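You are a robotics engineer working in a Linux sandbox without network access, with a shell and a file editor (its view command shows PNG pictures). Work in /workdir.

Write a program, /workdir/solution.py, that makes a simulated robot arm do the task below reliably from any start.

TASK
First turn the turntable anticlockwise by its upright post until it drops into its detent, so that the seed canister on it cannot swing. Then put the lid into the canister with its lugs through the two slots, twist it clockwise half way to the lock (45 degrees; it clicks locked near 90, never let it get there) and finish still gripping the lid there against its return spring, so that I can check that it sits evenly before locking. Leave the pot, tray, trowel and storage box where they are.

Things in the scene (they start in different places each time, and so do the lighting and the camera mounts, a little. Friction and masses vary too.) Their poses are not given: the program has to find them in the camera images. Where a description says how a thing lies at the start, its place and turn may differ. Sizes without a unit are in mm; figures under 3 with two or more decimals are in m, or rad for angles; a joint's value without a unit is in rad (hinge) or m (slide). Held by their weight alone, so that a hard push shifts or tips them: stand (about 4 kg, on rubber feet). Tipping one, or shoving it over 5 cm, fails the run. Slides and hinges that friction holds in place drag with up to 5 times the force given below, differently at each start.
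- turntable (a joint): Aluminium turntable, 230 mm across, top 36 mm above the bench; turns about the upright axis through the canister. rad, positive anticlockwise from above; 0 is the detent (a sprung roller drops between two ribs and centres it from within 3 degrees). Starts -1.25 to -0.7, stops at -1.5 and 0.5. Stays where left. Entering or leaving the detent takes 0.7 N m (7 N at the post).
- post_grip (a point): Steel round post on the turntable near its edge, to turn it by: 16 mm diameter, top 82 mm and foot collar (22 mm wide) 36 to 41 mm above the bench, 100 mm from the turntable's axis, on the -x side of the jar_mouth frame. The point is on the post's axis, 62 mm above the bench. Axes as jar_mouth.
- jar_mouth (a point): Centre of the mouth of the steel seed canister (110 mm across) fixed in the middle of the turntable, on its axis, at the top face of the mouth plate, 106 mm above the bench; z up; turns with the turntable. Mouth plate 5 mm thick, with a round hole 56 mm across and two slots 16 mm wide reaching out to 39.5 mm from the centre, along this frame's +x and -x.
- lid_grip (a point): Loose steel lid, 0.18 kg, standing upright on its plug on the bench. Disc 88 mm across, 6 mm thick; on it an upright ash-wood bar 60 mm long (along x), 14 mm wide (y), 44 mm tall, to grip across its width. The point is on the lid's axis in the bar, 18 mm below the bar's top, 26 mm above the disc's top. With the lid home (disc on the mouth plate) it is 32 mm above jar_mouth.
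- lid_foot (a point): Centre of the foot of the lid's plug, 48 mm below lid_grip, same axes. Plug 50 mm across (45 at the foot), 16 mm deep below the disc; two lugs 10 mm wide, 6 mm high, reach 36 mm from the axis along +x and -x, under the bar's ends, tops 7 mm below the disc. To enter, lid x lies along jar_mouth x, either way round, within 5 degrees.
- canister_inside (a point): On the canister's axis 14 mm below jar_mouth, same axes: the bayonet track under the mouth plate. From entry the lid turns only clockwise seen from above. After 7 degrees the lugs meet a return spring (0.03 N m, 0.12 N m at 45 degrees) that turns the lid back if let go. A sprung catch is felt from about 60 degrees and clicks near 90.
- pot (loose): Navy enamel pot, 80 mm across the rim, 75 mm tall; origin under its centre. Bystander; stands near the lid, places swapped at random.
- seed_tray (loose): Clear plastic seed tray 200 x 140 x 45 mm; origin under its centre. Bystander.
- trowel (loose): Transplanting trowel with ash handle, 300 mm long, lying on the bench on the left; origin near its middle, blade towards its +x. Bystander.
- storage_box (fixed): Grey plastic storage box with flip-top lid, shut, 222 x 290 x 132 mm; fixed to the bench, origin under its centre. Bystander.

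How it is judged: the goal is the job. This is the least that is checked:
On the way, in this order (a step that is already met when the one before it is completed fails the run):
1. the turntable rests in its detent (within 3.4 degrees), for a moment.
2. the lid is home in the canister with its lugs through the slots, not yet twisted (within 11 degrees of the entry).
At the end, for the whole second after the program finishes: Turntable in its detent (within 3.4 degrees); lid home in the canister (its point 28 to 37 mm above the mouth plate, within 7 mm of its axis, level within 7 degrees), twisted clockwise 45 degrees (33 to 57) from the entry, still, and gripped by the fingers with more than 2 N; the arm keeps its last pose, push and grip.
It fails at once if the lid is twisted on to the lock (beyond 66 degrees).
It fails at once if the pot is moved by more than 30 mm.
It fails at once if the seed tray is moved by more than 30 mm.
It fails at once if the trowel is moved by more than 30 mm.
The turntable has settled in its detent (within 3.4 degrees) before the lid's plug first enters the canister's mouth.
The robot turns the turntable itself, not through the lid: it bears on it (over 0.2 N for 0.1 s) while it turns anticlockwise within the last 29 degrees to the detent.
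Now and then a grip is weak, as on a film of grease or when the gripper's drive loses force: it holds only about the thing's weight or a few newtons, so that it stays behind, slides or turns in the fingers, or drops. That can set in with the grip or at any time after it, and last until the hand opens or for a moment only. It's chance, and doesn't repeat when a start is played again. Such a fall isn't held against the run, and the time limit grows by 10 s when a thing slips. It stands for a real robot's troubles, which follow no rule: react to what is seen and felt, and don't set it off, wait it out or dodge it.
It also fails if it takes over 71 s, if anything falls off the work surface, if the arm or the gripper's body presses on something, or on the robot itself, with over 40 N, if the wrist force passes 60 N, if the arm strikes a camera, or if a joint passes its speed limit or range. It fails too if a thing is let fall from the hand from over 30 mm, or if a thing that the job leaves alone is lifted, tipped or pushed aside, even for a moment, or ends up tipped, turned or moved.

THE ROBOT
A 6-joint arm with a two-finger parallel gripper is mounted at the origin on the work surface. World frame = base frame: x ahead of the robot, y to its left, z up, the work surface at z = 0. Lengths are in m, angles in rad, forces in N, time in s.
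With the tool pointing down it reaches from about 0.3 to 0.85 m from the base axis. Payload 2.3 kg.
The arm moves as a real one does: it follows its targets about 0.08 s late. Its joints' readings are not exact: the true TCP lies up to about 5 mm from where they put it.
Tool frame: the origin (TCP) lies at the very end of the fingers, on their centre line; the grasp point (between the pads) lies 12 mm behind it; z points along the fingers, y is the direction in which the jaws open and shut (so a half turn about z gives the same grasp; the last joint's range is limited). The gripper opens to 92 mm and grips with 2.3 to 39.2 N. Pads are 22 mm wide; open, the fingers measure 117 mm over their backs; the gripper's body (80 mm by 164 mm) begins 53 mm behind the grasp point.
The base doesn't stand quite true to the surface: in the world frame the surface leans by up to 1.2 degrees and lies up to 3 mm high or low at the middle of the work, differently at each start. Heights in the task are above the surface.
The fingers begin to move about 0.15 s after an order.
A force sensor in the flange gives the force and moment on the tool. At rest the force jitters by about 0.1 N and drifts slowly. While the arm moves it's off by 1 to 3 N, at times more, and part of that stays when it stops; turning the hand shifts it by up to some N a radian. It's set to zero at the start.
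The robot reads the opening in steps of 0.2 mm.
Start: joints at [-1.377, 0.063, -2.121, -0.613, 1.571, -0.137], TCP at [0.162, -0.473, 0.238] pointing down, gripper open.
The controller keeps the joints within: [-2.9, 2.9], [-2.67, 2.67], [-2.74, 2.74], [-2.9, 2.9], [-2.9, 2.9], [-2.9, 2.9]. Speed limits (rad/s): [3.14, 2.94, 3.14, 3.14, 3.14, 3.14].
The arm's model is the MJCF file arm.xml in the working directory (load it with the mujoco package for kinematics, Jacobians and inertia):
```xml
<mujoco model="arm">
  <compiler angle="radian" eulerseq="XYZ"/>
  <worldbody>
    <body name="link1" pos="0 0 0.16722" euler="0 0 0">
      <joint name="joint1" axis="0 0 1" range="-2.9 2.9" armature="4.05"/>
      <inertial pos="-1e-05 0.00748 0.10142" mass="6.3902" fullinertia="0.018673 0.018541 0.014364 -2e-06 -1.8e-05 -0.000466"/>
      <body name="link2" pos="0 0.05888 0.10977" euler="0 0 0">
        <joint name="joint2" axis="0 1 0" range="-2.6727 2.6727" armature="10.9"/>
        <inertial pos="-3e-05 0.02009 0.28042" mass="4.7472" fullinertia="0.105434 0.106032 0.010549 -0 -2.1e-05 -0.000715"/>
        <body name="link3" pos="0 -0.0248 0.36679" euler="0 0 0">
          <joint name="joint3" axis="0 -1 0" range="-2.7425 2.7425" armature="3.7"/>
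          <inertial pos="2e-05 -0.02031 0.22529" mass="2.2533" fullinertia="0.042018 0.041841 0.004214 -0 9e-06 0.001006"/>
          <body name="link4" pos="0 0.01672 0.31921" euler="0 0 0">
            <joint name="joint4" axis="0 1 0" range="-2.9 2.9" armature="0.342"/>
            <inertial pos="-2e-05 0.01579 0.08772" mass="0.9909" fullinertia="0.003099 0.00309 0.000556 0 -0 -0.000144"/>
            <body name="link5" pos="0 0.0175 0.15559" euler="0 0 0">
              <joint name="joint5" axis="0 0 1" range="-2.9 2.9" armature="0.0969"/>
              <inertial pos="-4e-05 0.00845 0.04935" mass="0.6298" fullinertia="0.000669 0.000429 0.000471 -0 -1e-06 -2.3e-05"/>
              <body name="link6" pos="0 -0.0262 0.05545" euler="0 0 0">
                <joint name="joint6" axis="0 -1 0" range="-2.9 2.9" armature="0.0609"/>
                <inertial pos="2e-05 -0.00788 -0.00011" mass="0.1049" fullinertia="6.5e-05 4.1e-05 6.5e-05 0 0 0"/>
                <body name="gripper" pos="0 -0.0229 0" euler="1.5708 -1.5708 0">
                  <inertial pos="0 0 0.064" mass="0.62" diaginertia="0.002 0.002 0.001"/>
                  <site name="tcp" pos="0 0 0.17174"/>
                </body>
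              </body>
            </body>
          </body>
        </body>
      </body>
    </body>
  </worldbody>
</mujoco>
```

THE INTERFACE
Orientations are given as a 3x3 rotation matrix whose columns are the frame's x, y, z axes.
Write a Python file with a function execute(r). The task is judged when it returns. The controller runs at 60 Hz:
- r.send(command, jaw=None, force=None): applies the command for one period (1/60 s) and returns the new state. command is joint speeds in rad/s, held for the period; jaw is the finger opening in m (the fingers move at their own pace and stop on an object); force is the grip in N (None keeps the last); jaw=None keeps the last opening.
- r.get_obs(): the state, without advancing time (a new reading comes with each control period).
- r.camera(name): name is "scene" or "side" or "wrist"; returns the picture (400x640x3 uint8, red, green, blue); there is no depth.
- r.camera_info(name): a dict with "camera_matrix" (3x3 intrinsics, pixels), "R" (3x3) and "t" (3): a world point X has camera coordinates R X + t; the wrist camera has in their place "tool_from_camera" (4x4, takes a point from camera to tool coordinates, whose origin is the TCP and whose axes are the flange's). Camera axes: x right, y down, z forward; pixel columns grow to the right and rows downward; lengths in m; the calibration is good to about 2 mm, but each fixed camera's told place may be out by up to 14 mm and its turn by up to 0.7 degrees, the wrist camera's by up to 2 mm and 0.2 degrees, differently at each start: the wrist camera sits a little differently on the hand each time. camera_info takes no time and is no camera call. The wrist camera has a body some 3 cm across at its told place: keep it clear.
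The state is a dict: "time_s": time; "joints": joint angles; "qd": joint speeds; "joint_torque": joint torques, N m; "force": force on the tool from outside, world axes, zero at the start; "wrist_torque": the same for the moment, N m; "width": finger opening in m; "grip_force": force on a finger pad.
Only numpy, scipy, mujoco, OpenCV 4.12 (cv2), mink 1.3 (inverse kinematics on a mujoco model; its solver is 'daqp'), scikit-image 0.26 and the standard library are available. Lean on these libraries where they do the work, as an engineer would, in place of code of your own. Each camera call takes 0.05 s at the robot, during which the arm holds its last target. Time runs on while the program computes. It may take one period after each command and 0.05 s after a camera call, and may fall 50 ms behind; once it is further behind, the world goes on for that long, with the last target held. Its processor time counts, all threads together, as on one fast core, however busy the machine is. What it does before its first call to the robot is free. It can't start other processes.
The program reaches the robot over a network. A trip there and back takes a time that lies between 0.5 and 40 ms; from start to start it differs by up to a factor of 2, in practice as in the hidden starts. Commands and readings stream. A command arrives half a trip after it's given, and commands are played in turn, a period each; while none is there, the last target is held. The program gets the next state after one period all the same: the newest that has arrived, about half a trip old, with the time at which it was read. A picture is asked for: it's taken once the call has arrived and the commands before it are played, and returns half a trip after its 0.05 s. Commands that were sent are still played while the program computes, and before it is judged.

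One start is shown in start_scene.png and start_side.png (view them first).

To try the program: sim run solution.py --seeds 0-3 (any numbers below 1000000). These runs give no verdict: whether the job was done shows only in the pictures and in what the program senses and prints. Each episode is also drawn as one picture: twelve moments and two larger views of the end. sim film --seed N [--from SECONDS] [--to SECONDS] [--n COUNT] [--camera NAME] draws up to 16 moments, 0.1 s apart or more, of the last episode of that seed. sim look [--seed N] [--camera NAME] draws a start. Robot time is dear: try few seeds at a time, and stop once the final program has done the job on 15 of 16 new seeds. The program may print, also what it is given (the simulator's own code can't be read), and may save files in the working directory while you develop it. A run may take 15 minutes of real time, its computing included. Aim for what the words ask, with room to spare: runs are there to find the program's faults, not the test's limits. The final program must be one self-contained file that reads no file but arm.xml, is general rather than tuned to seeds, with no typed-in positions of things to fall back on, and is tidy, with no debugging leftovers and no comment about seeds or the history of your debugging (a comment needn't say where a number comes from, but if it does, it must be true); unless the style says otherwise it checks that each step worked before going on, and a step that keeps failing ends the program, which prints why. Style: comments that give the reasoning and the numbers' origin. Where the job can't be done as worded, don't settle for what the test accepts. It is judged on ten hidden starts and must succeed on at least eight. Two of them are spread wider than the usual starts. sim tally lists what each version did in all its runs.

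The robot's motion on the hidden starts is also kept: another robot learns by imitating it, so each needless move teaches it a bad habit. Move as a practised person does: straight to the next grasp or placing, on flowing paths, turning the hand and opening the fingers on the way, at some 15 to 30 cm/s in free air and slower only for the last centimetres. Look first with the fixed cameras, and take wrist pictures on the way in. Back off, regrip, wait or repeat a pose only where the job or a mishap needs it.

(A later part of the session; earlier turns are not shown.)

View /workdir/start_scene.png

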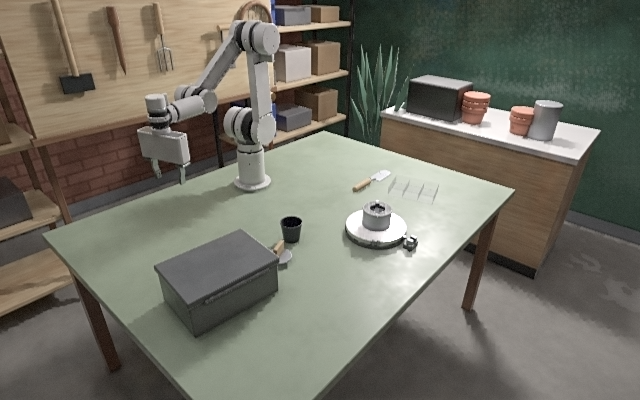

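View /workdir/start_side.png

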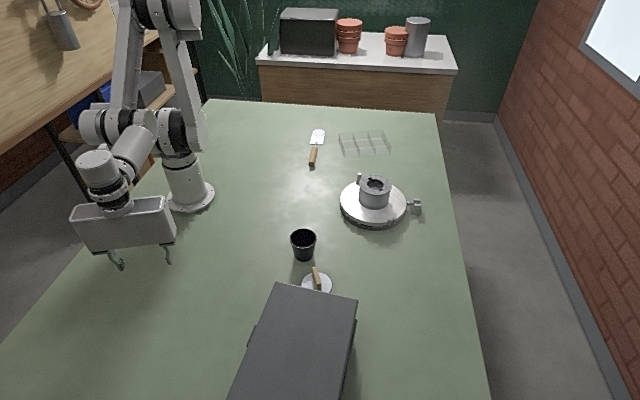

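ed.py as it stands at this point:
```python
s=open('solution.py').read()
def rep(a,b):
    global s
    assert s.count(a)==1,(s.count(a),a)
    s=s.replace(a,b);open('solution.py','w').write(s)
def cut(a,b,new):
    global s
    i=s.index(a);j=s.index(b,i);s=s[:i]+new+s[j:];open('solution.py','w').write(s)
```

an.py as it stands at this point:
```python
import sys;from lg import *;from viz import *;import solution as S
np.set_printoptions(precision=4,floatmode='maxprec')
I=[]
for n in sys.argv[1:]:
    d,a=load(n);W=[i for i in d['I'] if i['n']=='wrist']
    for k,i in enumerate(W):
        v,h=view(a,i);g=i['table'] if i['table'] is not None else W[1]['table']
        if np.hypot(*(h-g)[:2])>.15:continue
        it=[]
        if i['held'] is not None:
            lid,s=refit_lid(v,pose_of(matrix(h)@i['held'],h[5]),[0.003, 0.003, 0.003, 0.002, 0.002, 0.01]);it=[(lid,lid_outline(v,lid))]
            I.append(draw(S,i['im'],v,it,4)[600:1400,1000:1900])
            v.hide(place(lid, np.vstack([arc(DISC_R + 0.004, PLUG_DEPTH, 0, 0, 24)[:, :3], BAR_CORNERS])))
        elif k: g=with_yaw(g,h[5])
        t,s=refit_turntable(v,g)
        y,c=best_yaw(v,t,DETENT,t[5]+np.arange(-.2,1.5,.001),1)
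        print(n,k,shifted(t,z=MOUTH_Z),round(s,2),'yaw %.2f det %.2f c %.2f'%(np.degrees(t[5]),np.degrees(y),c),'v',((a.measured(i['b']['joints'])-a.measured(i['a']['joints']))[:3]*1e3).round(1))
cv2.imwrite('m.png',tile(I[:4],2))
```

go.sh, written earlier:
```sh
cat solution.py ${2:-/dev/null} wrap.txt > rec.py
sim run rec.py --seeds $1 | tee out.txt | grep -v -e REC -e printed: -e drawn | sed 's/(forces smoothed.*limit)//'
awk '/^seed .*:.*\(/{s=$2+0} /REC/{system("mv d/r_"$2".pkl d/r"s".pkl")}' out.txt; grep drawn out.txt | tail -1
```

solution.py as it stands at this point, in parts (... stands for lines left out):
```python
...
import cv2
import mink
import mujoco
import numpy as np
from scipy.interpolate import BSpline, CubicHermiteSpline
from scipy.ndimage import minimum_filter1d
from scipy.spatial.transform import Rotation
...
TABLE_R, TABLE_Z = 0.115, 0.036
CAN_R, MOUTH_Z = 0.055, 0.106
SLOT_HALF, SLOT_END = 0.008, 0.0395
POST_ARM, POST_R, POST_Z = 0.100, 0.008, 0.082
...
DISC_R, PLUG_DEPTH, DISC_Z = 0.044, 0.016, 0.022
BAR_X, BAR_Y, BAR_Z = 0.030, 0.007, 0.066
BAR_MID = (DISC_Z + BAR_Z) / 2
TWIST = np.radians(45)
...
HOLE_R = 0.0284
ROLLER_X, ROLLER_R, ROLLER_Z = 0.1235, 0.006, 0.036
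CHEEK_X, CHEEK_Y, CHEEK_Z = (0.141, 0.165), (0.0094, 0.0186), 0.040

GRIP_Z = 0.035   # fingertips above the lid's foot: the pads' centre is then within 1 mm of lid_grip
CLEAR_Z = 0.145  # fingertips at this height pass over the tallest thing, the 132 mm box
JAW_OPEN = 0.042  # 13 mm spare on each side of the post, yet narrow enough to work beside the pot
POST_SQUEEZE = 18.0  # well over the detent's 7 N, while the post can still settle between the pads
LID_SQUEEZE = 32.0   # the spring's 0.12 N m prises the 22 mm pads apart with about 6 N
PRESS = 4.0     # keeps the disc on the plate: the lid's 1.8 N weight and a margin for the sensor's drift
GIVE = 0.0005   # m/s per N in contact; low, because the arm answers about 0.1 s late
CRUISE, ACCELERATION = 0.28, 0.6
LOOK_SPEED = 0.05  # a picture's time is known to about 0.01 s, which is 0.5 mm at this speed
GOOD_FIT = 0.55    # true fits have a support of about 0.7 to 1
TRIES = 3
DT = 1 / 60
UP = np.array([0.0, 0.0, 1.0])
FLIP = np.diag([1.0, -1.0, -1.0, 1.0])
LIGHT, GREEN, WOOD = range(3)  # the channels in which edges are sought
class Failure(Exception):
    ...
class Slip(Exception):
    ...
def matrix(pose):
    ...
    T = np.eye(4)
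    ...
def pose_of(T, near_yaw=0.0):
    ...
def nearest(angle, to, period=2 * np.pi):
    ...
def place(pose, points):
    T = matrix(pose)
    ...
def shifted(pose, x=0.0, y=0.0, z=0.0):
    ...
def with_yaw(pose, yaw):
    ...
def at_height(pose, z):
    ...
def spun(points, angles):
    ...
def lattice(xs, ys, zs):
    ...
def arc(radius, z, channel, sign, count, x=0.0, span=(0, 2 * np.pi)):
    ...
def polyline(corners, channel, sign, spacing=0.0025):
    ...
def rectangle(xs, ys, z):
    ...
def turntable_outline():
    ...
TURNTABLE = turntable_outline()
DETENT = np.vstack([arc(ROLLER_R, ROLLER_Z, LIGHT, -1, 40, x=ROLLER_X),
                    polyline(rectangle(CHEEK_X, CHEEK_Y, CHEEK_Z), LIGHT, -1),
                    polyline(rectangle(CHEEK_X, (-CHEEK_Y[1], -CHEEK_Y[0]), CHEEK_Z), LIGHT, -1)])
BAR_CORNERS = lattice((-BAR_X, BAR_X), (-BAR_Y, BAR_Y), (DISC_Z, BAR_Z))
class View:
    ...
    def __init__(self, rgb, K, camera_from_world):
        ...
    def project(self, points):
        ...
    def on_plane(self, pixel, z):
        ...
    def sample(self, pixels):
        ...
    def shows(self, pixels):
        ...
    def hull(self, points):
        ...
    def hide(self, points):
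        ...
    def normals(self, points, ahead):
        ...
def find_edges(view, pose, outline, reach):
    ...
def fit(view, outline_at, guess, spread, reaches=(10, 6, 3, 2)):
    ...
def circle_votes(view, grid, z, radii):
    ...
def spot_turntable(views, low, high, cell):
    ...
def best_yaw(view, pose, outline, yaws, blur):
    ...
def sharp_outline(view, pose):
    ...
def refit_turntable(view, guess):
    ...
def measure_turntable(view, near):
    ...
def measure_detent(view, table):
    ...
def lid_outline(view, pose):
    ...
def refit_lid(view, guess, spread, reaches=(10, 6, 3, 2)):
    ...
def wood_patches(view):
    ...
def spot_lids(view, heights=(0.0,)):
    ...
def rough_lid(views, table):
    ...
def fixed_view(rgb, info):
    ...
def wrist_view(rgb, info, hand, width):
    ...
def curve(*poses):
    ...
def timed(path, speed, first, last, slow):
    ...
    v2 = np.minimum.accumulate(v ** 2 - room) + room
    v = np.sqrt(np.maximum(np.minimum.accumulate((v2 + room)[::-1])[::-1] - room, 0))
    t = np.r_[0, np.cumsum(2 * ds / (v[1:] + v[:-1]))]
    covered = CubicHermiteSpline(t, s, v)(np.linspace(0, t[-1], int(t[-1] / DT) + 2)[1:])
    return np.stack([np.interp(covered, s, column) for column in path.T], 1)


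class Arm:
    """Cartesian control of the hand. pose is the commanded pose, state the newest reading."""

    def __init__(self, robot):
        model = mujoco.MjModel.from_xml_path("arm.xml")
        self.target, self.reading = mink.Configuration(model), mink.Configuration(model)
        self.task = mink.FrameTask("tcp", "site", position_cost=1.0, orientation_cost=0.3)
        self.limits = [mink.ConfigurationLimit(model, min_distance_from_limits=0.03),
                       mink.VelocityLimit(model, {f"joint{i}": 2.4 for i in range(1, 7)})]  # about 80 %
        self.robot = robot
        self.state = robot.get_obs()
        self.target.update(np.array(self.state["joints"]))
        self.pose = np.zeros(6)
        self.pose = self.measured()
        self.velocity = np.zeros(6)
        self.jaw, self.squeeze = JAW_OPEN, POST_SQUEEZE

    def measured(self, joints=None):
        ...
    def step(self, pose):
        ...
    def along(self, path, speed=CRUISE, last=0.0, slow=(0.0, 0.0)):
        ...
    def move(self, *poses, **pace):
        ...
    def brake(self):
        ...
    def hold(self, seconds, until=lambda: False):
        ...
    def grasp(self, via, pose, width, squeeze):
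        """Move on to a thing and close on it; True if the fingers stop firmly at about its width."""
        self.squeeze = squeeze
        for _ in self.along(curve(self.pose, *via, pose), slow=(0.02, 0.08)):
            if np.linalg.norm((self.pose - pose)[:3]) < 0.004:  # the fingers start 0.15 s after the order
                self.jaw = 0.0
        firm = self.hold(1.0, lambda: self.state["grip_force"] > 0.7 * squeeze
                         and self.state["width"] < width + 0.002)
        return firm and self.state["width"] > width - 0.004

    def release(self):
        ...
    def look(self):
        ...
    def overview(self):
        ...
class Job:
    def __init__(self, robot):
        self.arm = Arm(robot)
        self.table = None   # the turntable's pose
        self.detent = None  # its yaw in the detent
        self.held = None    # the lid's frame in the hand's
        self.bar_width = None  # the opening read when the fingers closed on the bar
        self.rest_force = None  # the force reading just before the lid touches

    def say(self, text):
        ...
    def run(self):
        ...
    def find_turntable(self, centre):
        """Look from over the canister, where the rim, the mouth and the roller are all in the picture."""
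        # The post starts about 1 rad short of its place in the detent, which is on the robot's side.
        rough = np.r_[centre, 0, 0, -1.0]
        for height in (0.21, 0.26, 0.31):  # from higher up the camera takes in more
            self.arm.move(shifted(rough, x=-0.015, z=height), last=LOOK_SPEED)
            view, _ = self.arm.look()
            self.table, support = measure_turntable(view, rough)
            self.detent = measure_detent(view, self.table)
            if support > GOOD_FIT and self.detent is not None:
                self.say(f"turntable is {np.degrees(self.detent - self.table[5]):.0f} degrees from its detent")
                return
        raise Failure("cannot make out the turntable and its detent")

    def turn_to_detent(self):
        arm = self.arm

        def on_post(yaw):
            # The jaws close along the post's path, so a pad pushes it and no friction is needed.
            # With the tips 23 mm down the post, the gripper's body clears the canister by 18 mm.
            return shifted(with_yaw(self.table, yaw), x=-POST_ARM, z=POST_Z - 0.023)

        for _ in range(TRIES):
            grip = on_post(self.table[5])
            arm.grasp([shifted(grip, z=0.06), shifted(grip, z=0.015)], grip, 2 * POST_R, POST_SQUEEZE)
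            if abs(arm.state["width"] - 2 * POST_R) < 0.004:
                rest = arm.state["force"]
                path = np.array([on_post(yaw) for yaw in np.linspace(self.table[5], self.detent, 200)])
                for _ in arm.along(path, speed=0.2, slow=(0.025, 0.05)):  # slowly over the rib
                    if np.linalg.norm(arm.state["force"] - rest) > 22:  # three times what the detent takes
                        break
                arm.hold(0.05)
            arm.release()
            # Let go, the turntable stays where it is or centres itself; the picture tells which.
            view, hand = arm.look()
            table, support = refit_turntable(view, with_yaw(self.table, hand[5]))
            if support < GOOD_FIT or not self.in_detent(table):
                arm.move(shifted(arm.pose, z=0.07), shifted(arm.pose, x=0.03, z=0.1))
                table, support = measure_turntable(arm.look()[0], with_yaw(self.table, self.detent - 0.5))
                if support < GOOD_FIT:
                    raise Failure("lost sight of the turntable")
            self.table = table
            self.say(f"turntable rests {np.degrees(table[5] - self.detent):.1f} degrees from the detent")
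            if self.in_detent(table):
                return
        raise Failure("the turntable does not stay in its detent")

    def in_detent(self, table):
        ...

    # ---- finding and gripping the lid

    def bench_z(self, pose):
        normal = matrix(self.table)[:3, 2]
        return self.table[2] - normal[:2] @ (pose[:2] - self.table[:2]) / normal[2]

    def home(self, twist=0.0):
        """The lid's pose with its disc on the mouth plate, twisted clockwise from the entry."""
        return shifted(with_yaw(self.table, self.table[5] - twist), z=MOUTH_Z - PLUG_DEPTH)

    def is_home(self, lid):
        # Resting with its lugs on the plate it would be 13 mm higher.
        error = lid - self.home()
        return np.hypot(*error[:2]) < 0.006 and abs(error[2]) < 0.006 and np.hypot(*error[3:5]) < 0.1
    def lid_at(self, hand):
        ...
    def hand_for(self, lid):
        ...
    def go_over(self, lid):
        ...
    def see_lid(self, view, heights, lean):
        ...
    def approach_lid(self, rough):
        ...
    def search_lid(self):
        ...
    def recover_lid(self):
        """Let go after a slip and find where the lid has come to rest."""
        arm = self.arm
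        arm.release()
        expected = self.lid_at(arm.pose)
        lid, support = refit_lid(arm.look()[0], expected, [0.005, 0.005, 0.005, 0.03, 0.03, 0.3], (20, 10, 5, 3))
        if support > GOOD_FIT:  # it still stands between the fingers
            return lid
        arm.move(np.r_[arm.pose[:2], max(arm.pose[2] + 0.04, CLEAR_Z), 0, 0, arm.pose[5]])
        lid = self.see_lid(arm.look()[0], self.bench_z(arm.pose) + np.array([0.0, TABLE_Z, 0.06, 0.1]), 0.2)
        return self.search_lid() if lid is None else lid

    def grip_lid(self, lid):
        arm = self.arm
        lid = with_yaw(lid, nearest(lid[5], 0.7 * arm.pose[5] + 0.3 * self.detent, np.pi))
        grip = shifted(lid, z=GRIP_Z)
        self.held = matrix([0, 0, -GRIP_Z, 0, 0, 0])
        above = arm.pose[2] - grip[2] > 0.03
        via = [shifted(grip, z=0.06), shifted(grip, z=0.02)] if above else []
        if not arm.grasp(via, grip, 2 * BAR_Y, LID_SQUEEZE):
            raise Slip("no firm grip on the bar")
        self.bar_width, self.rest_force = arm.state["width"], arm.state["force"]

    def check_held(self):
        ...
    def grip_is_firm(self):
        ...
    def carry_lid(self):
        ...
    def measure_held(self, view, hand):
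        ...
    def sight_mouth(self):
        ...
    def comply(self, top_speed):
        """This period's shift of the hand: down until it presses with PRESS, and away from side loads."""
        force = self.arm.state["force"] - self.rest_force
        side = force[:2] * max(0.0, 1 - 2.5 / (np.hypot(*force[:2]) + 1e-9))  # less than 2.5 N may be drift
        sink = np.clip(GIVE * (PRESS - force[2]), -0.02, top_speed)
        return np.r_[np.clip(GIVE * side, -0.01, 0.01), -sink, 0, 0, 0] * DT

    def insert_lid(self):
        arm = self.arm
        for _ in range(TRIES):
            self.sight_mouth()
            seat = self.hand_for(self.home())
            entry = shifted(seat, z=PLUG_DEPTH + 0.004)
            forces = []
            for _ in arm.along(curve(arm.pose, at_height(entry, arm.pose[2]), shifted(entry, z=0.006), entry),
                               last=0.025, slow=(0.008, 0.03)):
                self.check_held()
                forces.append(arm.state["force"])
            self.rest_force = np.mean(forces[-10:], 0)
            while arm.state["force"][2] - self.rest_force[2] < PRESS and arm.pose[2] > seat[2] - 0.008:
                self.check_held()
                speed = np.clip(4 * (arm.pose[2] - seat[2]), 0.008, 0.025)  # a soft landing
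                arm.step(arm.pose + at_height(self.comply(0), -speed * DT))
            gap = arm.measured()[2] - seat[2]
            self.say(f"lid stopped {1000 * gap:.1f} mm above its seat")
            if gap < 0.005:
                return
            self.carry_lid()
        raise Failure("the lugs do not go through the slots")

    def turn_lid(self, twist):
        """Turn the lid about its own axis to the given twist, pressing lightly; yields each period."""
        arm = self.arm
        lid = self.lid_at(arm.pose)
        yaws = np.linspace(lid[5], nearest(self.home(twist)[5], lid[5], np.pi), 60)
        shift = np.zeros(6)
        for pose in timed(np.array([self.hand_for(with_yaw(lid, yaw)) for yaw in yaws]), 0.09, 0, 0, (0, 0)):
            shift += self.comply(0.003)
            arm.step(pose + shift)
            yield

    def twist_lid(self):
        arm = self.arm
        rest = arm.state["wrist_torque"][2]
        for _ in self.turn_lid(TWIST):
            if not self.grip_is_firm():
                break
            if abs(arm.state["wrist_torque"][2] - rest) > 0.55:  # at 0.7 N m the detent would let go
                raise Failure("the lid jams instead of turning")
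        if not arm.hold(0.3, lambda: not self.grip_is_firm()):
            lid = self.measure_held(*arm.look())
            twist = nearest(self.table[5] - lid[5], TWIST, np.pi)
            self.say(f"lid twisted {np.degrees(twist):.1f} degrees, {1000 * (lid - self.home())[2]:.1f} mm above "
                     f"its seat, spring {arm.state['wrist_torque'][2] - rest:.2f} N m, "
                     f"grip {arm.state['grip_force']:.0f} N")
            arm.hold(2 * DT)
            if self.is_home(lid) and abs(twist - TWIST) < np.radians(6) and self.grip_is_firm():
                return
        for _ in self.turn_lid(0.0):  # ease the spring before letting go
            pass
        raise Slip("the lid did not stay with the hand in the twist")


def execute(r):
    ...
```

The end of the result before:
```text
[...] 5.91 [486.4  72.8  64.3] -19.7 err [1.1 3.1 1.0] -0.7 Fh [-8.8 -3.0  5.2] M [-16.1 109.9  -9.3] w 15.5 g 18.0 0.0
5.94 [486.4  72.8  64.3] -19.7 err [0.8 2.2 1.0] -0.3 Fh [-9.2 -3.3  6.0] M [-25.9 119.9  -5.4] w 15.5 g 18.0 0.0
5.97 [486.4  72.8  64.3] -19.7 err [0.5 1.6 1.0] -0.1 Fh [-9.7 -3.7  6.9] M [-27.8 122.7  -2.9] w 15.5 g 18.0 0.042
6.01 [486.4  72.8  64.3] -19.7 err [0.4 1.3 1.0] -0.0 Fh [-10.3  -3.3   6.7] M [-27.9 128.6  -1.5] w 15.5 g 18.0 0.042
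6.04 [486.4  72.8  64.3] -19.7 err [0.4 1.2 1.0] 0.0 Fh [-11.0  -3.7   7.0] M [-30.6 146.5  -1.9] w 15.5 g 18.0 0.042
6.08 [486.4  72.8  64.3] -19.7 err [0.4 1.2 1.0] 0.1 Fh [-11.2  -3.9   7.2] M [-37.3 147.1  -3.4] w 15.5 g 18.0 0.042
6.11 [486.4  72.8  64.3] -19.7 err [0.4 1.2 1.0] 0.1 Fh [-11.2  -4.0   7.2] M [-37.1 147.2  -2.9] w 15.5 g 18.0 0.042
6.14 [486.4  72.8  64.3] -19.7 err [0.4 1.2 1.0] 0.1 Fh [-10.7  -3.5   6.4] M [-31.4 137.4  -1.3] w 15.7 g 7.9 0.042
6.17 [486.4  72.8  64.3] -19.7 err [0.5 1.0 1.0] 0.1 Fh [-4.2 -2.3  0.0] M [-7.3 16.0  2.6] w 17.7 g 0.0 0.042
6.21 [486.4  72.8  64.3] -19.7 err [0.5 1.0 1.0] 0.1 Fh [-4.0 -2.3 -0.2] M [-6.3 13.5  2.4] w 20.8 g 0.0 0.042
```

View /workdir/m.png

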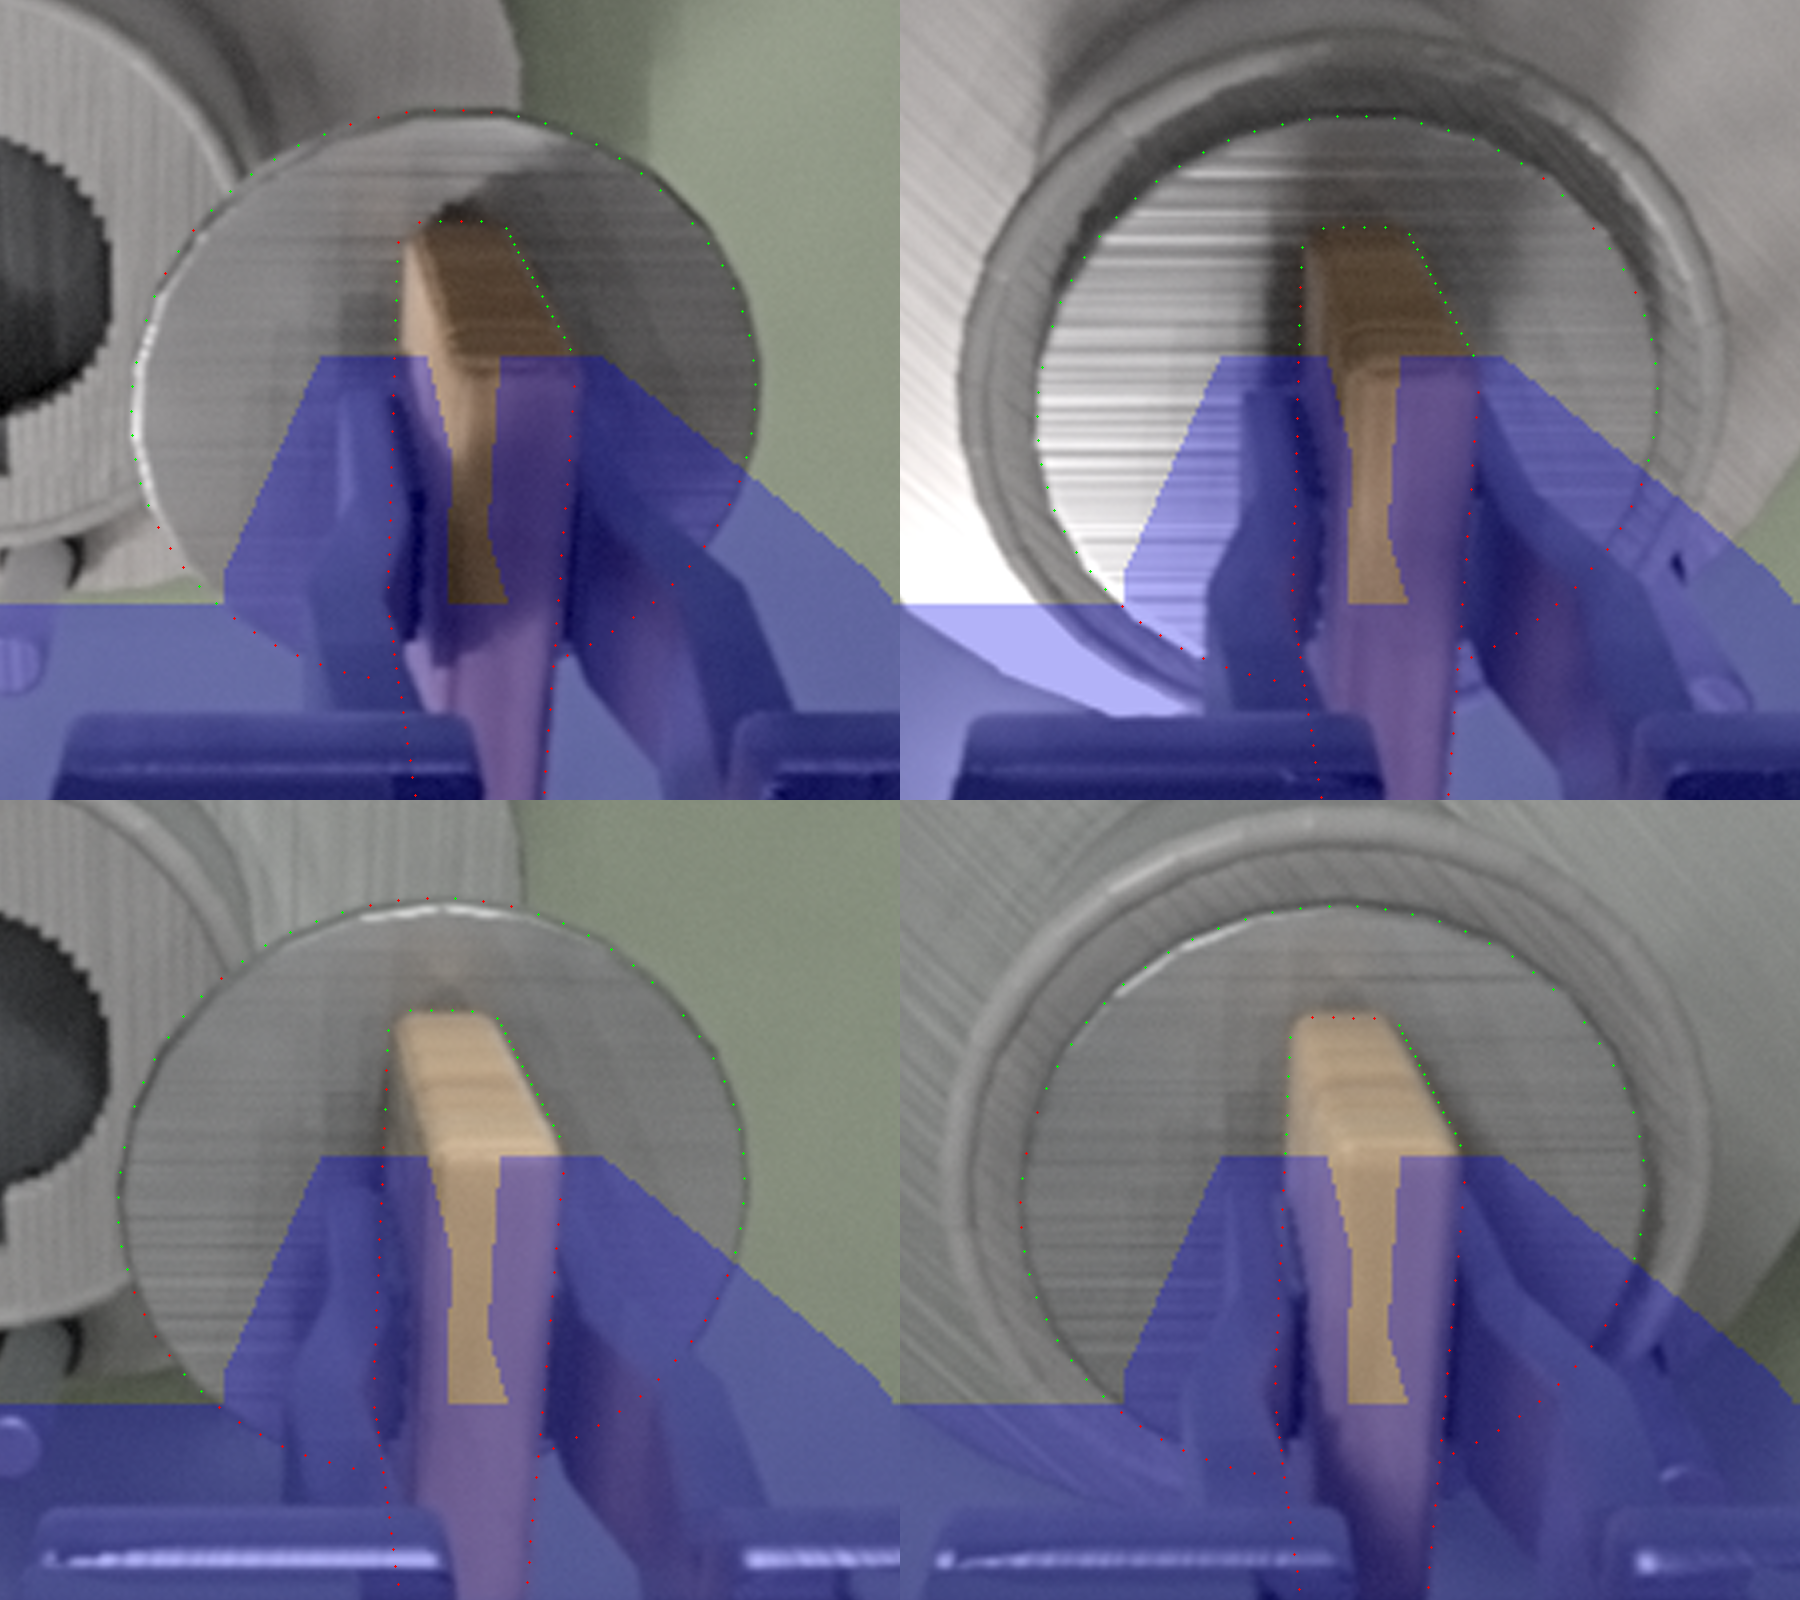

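```bash
cd /workdir; python3 - <<'E'
from ed import *
cut('    def turn_to_detent','            arm.release()\n            # Let go','''    def on_post(self, yaw):
        """The hand's pose on the post. The jaws close along its path, so a pad pushes it without friction."""
        # With the tips 23 mm down the post, the gripper's body clears the canister by 18 mm.
        return shifted(with_yaw(self.table, yaw), x=-POST_ARM, z=POST_Z - 0.023)

    def swing_post(self, rest_force):
        """Take the post round to the detent, giving way along the radius and in height.

        Sight alone can leave it 2 degrees off, where friction may hold it, so the end of the swing
        is reckoned from the step in force when the first rib meets the roller.
        """
        arm = self.arm
        yaw, goal, rate = self.table[5], self.detent, 0.0
        sense = np.sign(goal - yaw)  # clockwise only to mend an overshoot
        give, pushes, felt = np.zeros(3), [], abs(goal - yaw) < RIB_LEAD
        while (left := sense * (goal - yaw)) > 1e-4:
            # 1.1 rad/s, easing at 4 rad/s^2 to 0.3 rad/s (3 cm/s) for the rib, and then to rest.
            rate = min(rate + 4 * DT, 1.1, np.sqrt(0.3 ** 2 + 8 * max(left - RIB_LEAD, 0)), np.sqrt(8 * left))
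            yaw += sense * min(rate * DT, left)
            force = (arm.state["force"] - rest_force) @ matrix(arm.pose)[:3, :3]
            give += GIVE * DT * beyond(force * [1, 0, 1], 1.0)
            arm.step(shifted(self.on_post(yaw), *give))
            if np.linalg.norm(force) > 25:  # far more than the detent takes: stop before the stand shifts
                return
            pushes.append(sense * force[1])
            if not felt and left < RIB_LEAD + 0.04 and pushes[-1] - min(pushes[-5:]) > 4:
                radial = (self.table - arm.measured())[:2]
                by_feel = np.arctan2(radial[1], radial[0]) + sense * RIB_LEAD
                goal, felt = np.clip(by_feel, goal - 0.05, goal + 0.05), True
                self.say(f"DBG feel {np.degrees(by_feel-self.detent):.1f}")
        arm.hold(0.05)  # the arm catches up before the fingers begin to open

    def turn_to_detent(self):
        arm = self.arm
        for _ in range(TRIES):
            grip = self.on_post(self.table[5])
            arm.grasp([shifted(grip, z=0.06), shifted(grip, z=0.015)], grip, 2 * POST_R, POST_SQUEEZE)
            if abs(arm.state["width"] - 2 * POST_R) < 0.004:  # even a weak grip can push
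                self.swing_post(arm.free_force)
''')
rep('''                self.jaw = 0.0
''','''                self.jaw, self.free_force = 0.0, self.state["force"]
''')
rep('''        self.jaw, self.squeeze = JAW_OPEN, POST_SQUEEZE
''','''        self.jaw, self.squeeze = JAW_OPEN, POST_SQUEEZE
        self.free_force = self.state["force"]  # the drifting sensor's reading just before a contact
''')
rep("self.swing_post(arm.free_force)","self.swing_post()")
rep("swing_post(self, rest_force)","swing_post(self)")
rep('"force"] - rest_force) @','"force"] - arm.free_force) @')
rep('''        self.rest_force = None  # the force reading just before the lid touches\n''','')
rep('self.bar_width, self.rest_force = arm.state["width"], arm.state["force"]','self.bar_width = arm.state["width"]')
rep('''self.arm.state["force"] - self.rest_force
        side = force[:2] * max(0.0, 1 - 2.5 / (np.hypot(*force[:2]) + 1e-9))  # less than 2.5 N may be drift''','''self.arm.state["force"] - self.arm.free_force
        side = beyond(force[:2], 2.5)  # less than 2.5 N may be the sensor's drift''')
rep('self.rest_force = np.mean','arm.free_force = np.mean')
rep('self.rest_force[2]','arm.free_force[2]')
rep('''class Arm:''','''def beyond(force, threshold):
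    """The part of a force vector in excess of a threshold."""
    return force * max(0.0, 1 - threshold / (np.linalg.norm(force) + 1e-9))


class Arm:''')
rep('POST_SQUEEZE = 18.0 ','POST_SQUEEZE = 12.0 ')
rep('''
GRIP_Z =''','''# Measured in trial turns: the hand's turn from feeling the first rib to the detent's centre.
RIB_LEAD = np.radians(8.8)

GRIP_Z =''')
rep('''            self.arm.move(shifted(rough, x=-0.015, z=height), last=LOOK_SPEED)
''','''            goal = shifted(rough, x=-0.015, z=height)
            midway = (self.arm.pose + goal) / 2
            midway[:2] *= max(1.0, 0.38 / np.hypot(*midway[:2]))  # stay outside the arm's 0.3 m inner reach
            self.arm.move(midway, goal, last=LOOK_SPEED)
''')
cut('    def turn_lid','    def twist_lid','''    def turn_lid(self, twist):
        """Turn the lid about the canister's axis to the given twist, pressing lightly; yields each period."""
        arm = self.arm
        lid = self.lid_at(arm.pose)
        # Unless the lid has shifted, it is centred in the fingers better than the camera can tell.
        centred = np.hypot(*(lid - arm.pose)[:2]) < 0.005
        pivot = np.r_[(arm.pose if centred else lid)[:3], lid[3:]]
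        hand = np.linalg.inv(matrix(pivot)) @ matrix(arm.pose)
        path = [pose_of(matrix(with_yaw(pivot, yaw)) @ hand, yaw)
                for yaw in np.linspace(lid[5], nearest(self.table[5] - twist, lid[5], np.pi), 60)]
        poses = list(timed(np.array(path), 0.09, 0, 0, (0, 0)))  # 0.75 rad/s
        shift = np.zeros(6)
        for pose in poses + poses[-1:] * 15:  # a quarter second more for the arm and the press to settle
            shift += self.comply(0.003)
            arm.step(pose + shift)
            yield

''')
rep('''        if not arm.hold(0.3, lambda: not self.grip_is_firm()):
''','''        else:
''')
rep('''    def home(self, twist=0.0):
        """The lid's pose with its disc on the mouth plate, twisted clockwise from the entry."""
        return shifted(with_yaw(self.table, self.table[5] - twist), z''','''    def home(self):
        """The lid's pose with its lugs through the slots and its disc on the mouth plate."""
        return shifted(self.table, z''')
rep("0.008, 0.025)  # a soft","0.010, 0.03)  # a soft")
rep("last=0.025, slow=(0.008, 0.03)","last=0.03, slow=(0.008, 0.04)")
E
bash go.sh 2-9; python3 an.py 2 3 4 5 6 7 8 9
```

```text
seed 2: ran (17.32 s, 0.05 s of it while the program computed)
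  peaks : {'wrist_N': 11.52, 'joint_speed': 0.41}
      3.0 s  turntable is 53 degrees from its detent
      5.7 s  DBG feel 1.6
      6.5 s  turntable rests 0.2 degrees from the detent
     11.9 s  DBG held 0.81 [-0.0024  0.0005 -0.0369 -0.0001 -0.0001  0.0016]
     11.9 s  DBG mouth 0.93 [ 0.001   0.0005  0.0019 -0.006  -0.0022  0.0042]
     14.4 s  lid stopped -3.8 mm above its seat
     16.0 s  DBG held 0.90 [-0.0031 -0.0003 -0.0364  0.0001 -0.0001 -0.0002]
     16.0 s  lid twisted 45.1 degrees, -3.4 mm above its seat, spring 0.12 N m, grip 32 N
     16.0 s  done: holding the lid half way to the lock
seed 3: ran (18.52 s, 0.05 s of it while the program computed)
  peaks : {'wrist_N': 10.83, 'joint_speed': 0.42}
      3.4 s  turntable is 69 degrees from its detent
      6.4 s  DBG feel 1.2
      7.2 s  turntable rests -0.0 degrees from the detent
     13.1 s  DBG held 0.82 [-0.0022  0.0005 -0.0385 -0.0002 -0.0002  0.0028]
     13.1 s  DBG mouth 0.94 [ 0.0003  0.0014  0.0002 -0.0061 -0.      0.0096]
     15.6 s  lid stopped -3.6 mm above its seat
     17.2 s  DBG held 0.92 [-0.0028 -0.0001 -0.0368  0.0001 -0.0001 -0.0041]
     17.2 s  lid twisted 45.4 degrees, -2.0 mm above its seat, spring 0.05 N m, grip 32 N
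     17.2 s  done: holding the lid half way to the lock
seed 4: ran (18.43 s, 0.05 s of it while the program computed)
  peaks : {'wrist_N': 14.24, 'joint_speed': 0.39}
      3.3 s  turntable is 52 degrees from its detent
      6.0 s  DBG feel 0.8
      6.8 s  turntable rests -0.0 degrees from the detent
     13.1 s  DBG held 0.79 [-0.0025  0.001  -0.0372  0.0001 -0.0001 -0.0013]
     13.1 s  DBG mouth 0.95 [ 0.001   0.0014  0.001  -0.0071  0.0032  0.0018]
     15.5 s  lid stopped -4.0 mm above its seat
     17.1 s  DBG held 0.90 [-0.0032  0.0002 -0.0362 -0.0003 -0.0003  0.0105]
     17.1 s  lid twisted 44.3 degrees, -3.2 mm above its seat, spring 0.14 N m, grip 32 N
     17.1 s  done: holding the lid half way to the lock
seed 5: ran (19.99 s)
  peaks : {'wrist_N': 12.02, 'joint_speed': 0.39}
      3.4 s  turntable is 70 degrees from its detent
      6.3 s  DBG feel 0.5
      7.2 s  turntable rests 0.3 degrees from the detent
     14.8 s  DBG held 0.89 [-0.0021  0.0002 -0.0364  0.0003  0.     -0.0056]
     14.8 s  DBG mouth 0.94 [ 0.0004  0.0018  0.001  -0.0109 -0.0114  0.0033]
     17.1 s  lid stopped -2.4 mm above its seat
     18.6 s  DBG held 0.75 [-0.002   0.0013 -0.0323 -0.0003 -0.0002  0.0076]
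     18.6 s  lid twisted 44.3 degrees, 0.6 mm above its seat, spring 0.02 N m, grip 32 N
     18.7 s  done: holding the lid half way to the lock
seed 6: stopped at 9.83 s: the arm or the gripper's body pressed on something with over 40 N (gripper body/arm wrist3 on storage_box_c1) (9.83 s, 0.05 s of it while the program computed)
  peaks : {'wrist_N': 43.4, 'joint_speed': 0.41}
      3.2 s  turntable is 41 degrees from its detent
      5.7 s  DBG feel 0.5
      6.5 s  turntable rests 0.5 degrees from the detent
seed 7: ran (19.58 s, 0.08 s of it while the program computed)
  peaks : {'wrist_N': 11.11, 'joint_speed': 0.39}
      3.4 s  turntable is 62 degrees from its detent
      6.2 s  DBG feel 1.6
      7.0 s  turntable rests -0.0 degrees from the detent
     14.1 s  DBG held 0.83 [-0.0016  0.0012 -0.0362  0.0006  0.0002 -0.0116]
     14.1 s  DBG mouth 0.92 [ 0.0003  0.0002  0.0019 -0.0069 -0.      0.0251]
     16.7 s  lid stopped -5.4 mm above its seat
     18.2 s  DBG held 0.80 [-0.002   0.0006 -0.0347  0.0003  0.0001 -0.0043]
     18.2 s  lid twisted 44.6 degrees, -4.0 mm above its seat, spring 0.09 N m, grip 32 N
     18.3 s  done: holding the lid half way to the lock
seed 8: ran (18.07 s, 0.06 s of it while the program computed)
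  peaks : {'wrist_N': 15.74, 'joint_speed': 0.42}
      3.2 s  turntable is 45 degrees from its detent
      5.9 s  DBG feel 1.2
      6.7 s  turntable rests 0.2 degrees from the detent
     13.0 s  DBG held 0.75 [-0.0033  0.0017 -0.0383 -0.0007 -0.0004  0.0134]
     13.0 s  DBG mouth 0.94 [ 0.0005  0.0014 -0.0001 -0.0076  0.0019 -0.0014]
     15.2 s  lid stopped -1.4 mm above its seat
     16.7 s  DBG held 0.93 [-0.0028  0.0012 -0.038   0.0161 -0.0361  0.051 ]
     16.7 s  lid twisted 44.8 degrees, -0.9 mm above its seat, spring 0.17 N m, grip 32 N
     16.7 s  done: holding the lid half way to the lock
seed 9: ran (19.28 s, 0.06 s of it while the program computed)
  peaks : {'wrist_N': 20.63, 'joint_speed': 0.47}
      3.2 s  turntable is 49 degrees from its detent
      5.7 s  DBG feel -0.1
      6.5 s  turntable rests 0.2 degrees from the detent
     11.6 s  DBG held 0.80 [-0.0039 -0.0006 -0.0388 -0.0004 -0.0003  0.0102]
     11.6 s  DBG mouth 0.94 [ 0.0004  0.0024 -0.0007 -0.0038 -0.0034 -0.0035]
     13.1 s  lid stopped 8.8 mm above its seat
     14.2 s  DBG held 0.93 [-0.0031 -0.0001 -0.0368 -0.0006 -0.0005  0.015 ]
     14.2 s  DBG mouth 0.92 [-0.0003 -0.0022  0.0001  0.0001 -0.0052 -0.001 ]
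     16.4 s  lid stopped -1.6 mm above its seat
     17.9 s  DBG held 0.83 [-0.0034 -0.0007 -0.0364 -0.0002 -0.0004  0.0061]
     17.9 s  lid twisted 45.5 degrees, -1.2 mm above its seat, spring 0.12 N m, grip 32 N
     18.0 s  done: holding the lid half way to the lock
8 run
seed 9 drawn, picture: /workdir/pics/film_25_9.png
2 0 [ 0.5596  0.0189  0.1079  0.0107 -0.0185 -1.2134] 0.97 yaw -69.52 det -16.69 c 0.24 v [ 4.6  5.4 -0.2]
2 1 [ 0.5584  0.0164  0.1084  0.0145 -0.0163 -0.2874] 0.82 yaw -16.47 det 68.27 c 0.00 v [ 0.  -0.2 -0. ]
2 3 [ 0.5594  0.017   0.1103  0.0084 -0.0185 -0.2832] 0.93 yaw -16.23 det -16.17 c 0.21 v [-2.7  6.5 -1. ]
2 4 [ 0.5587  0.0176  0.1078  0.0162 -0.0213 -0.2832] 0.94 yaw -16.23 det -16.28 c 0.21 v [-0.1  0.1  0. ]
3 0 [ 0.6036  0.1357  0.1096  0.0035 -0.0355 -1.1527] 0.99 yaw -66.04 det 3.06 c 0.28 v [ 4.1  5.3 -0.2]
3 1 [ 0.6026  0.134   0.1097  0.0108 -0.0307  0.0522] 0.81 yaw 2.99 det 87.05 c 0.00 v [-0.1 -0.  -0.1]
3 3 [ 0.6029  0.1354  0.1099  0.0047 -0.0307  0.0619] 0.94 yaw 3.54 det 60.15 c 0.00 v [ 3.2  5.2 -0.5]
3 4 [ 0.6024  0.1347  0.1096  0.0112 -0.0358  0.0619] 0.94 yaw 3.54 det 3.03 c 0.24 v [-0.2  0.   0. ]
4 0 [ 0.524   0.154   0.1083 -0.0045  0.001  -1.2125] 0.99 yaw -69.47 det -16.99 c 0.24 v [ 3.2  5.9 -0. ]
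4 1 [ 0.523   0.1531  0.1083  0.0007 -0.0008 -0.2971] 0.81 yaw -17.02 det 64.85 c 0.00 v [0.2 0.  0.1]
4 3 [ 0.5239  0.1545  0.1093 -0.0064  0.0023 -0.2953] 0.95 yaw -16.92 det -17.03 c 0.24 v [ 0.9  6.5 -0.4]
4 4 [ 0.5227  0.1525  0.108   0.0034 -0.004  -0.2953] 0.95 yaw -16.92 det -16.86 c 0.21 v [-0.2 -0.   0. ]
5 0 [ 0.4665  0.2349  0.1104  0.0132 -0.0123 -1.3723] 0.9 yaw -78.63 det -8.90 c 0.41 v [ 1.8  6.  -0.1]
5 1 [ 0.4672  0.2344  0.1102  0.0207 -0.0059 -0.1499] 0.81 yaw -8.59 det 72.43 c 0.00 v [ 0.1 -0.1 -0. ]
5 3 [ 0.4676  0.2362  0.1112  0.0098 -0.0173 -0.1466] 0.94 yaw -8.40 det -8.74 c 0.35 v [-0.3  6.8 -0.3]
5 4 [ 0.4663  0.2359  0.1106  0.0049 -0.0114 -0.1466] 0.92 yaw -8.40 det -9.03 c 0.38 v [-0.1  0.   0. ]
Traceback (most recent call last):
  File "/workdir/an.py", line 5, in <module>
    d,a=load(n);W=[i for i in d['I'] if i['n']=='wrist']
        ~~~~^^^
  File "/workdir/lg.py", line 7, in load
    d=pickle.load(open(f'd/r{n}.pkl','rb'));return d,Arm(R(d['L'][0][2]))
                  ~~~~^^^^^^^^^^^^^^^^^^^^
FileNotFoundError: [Errno 2] No such file or directory: 'd/r6.pkl'
```

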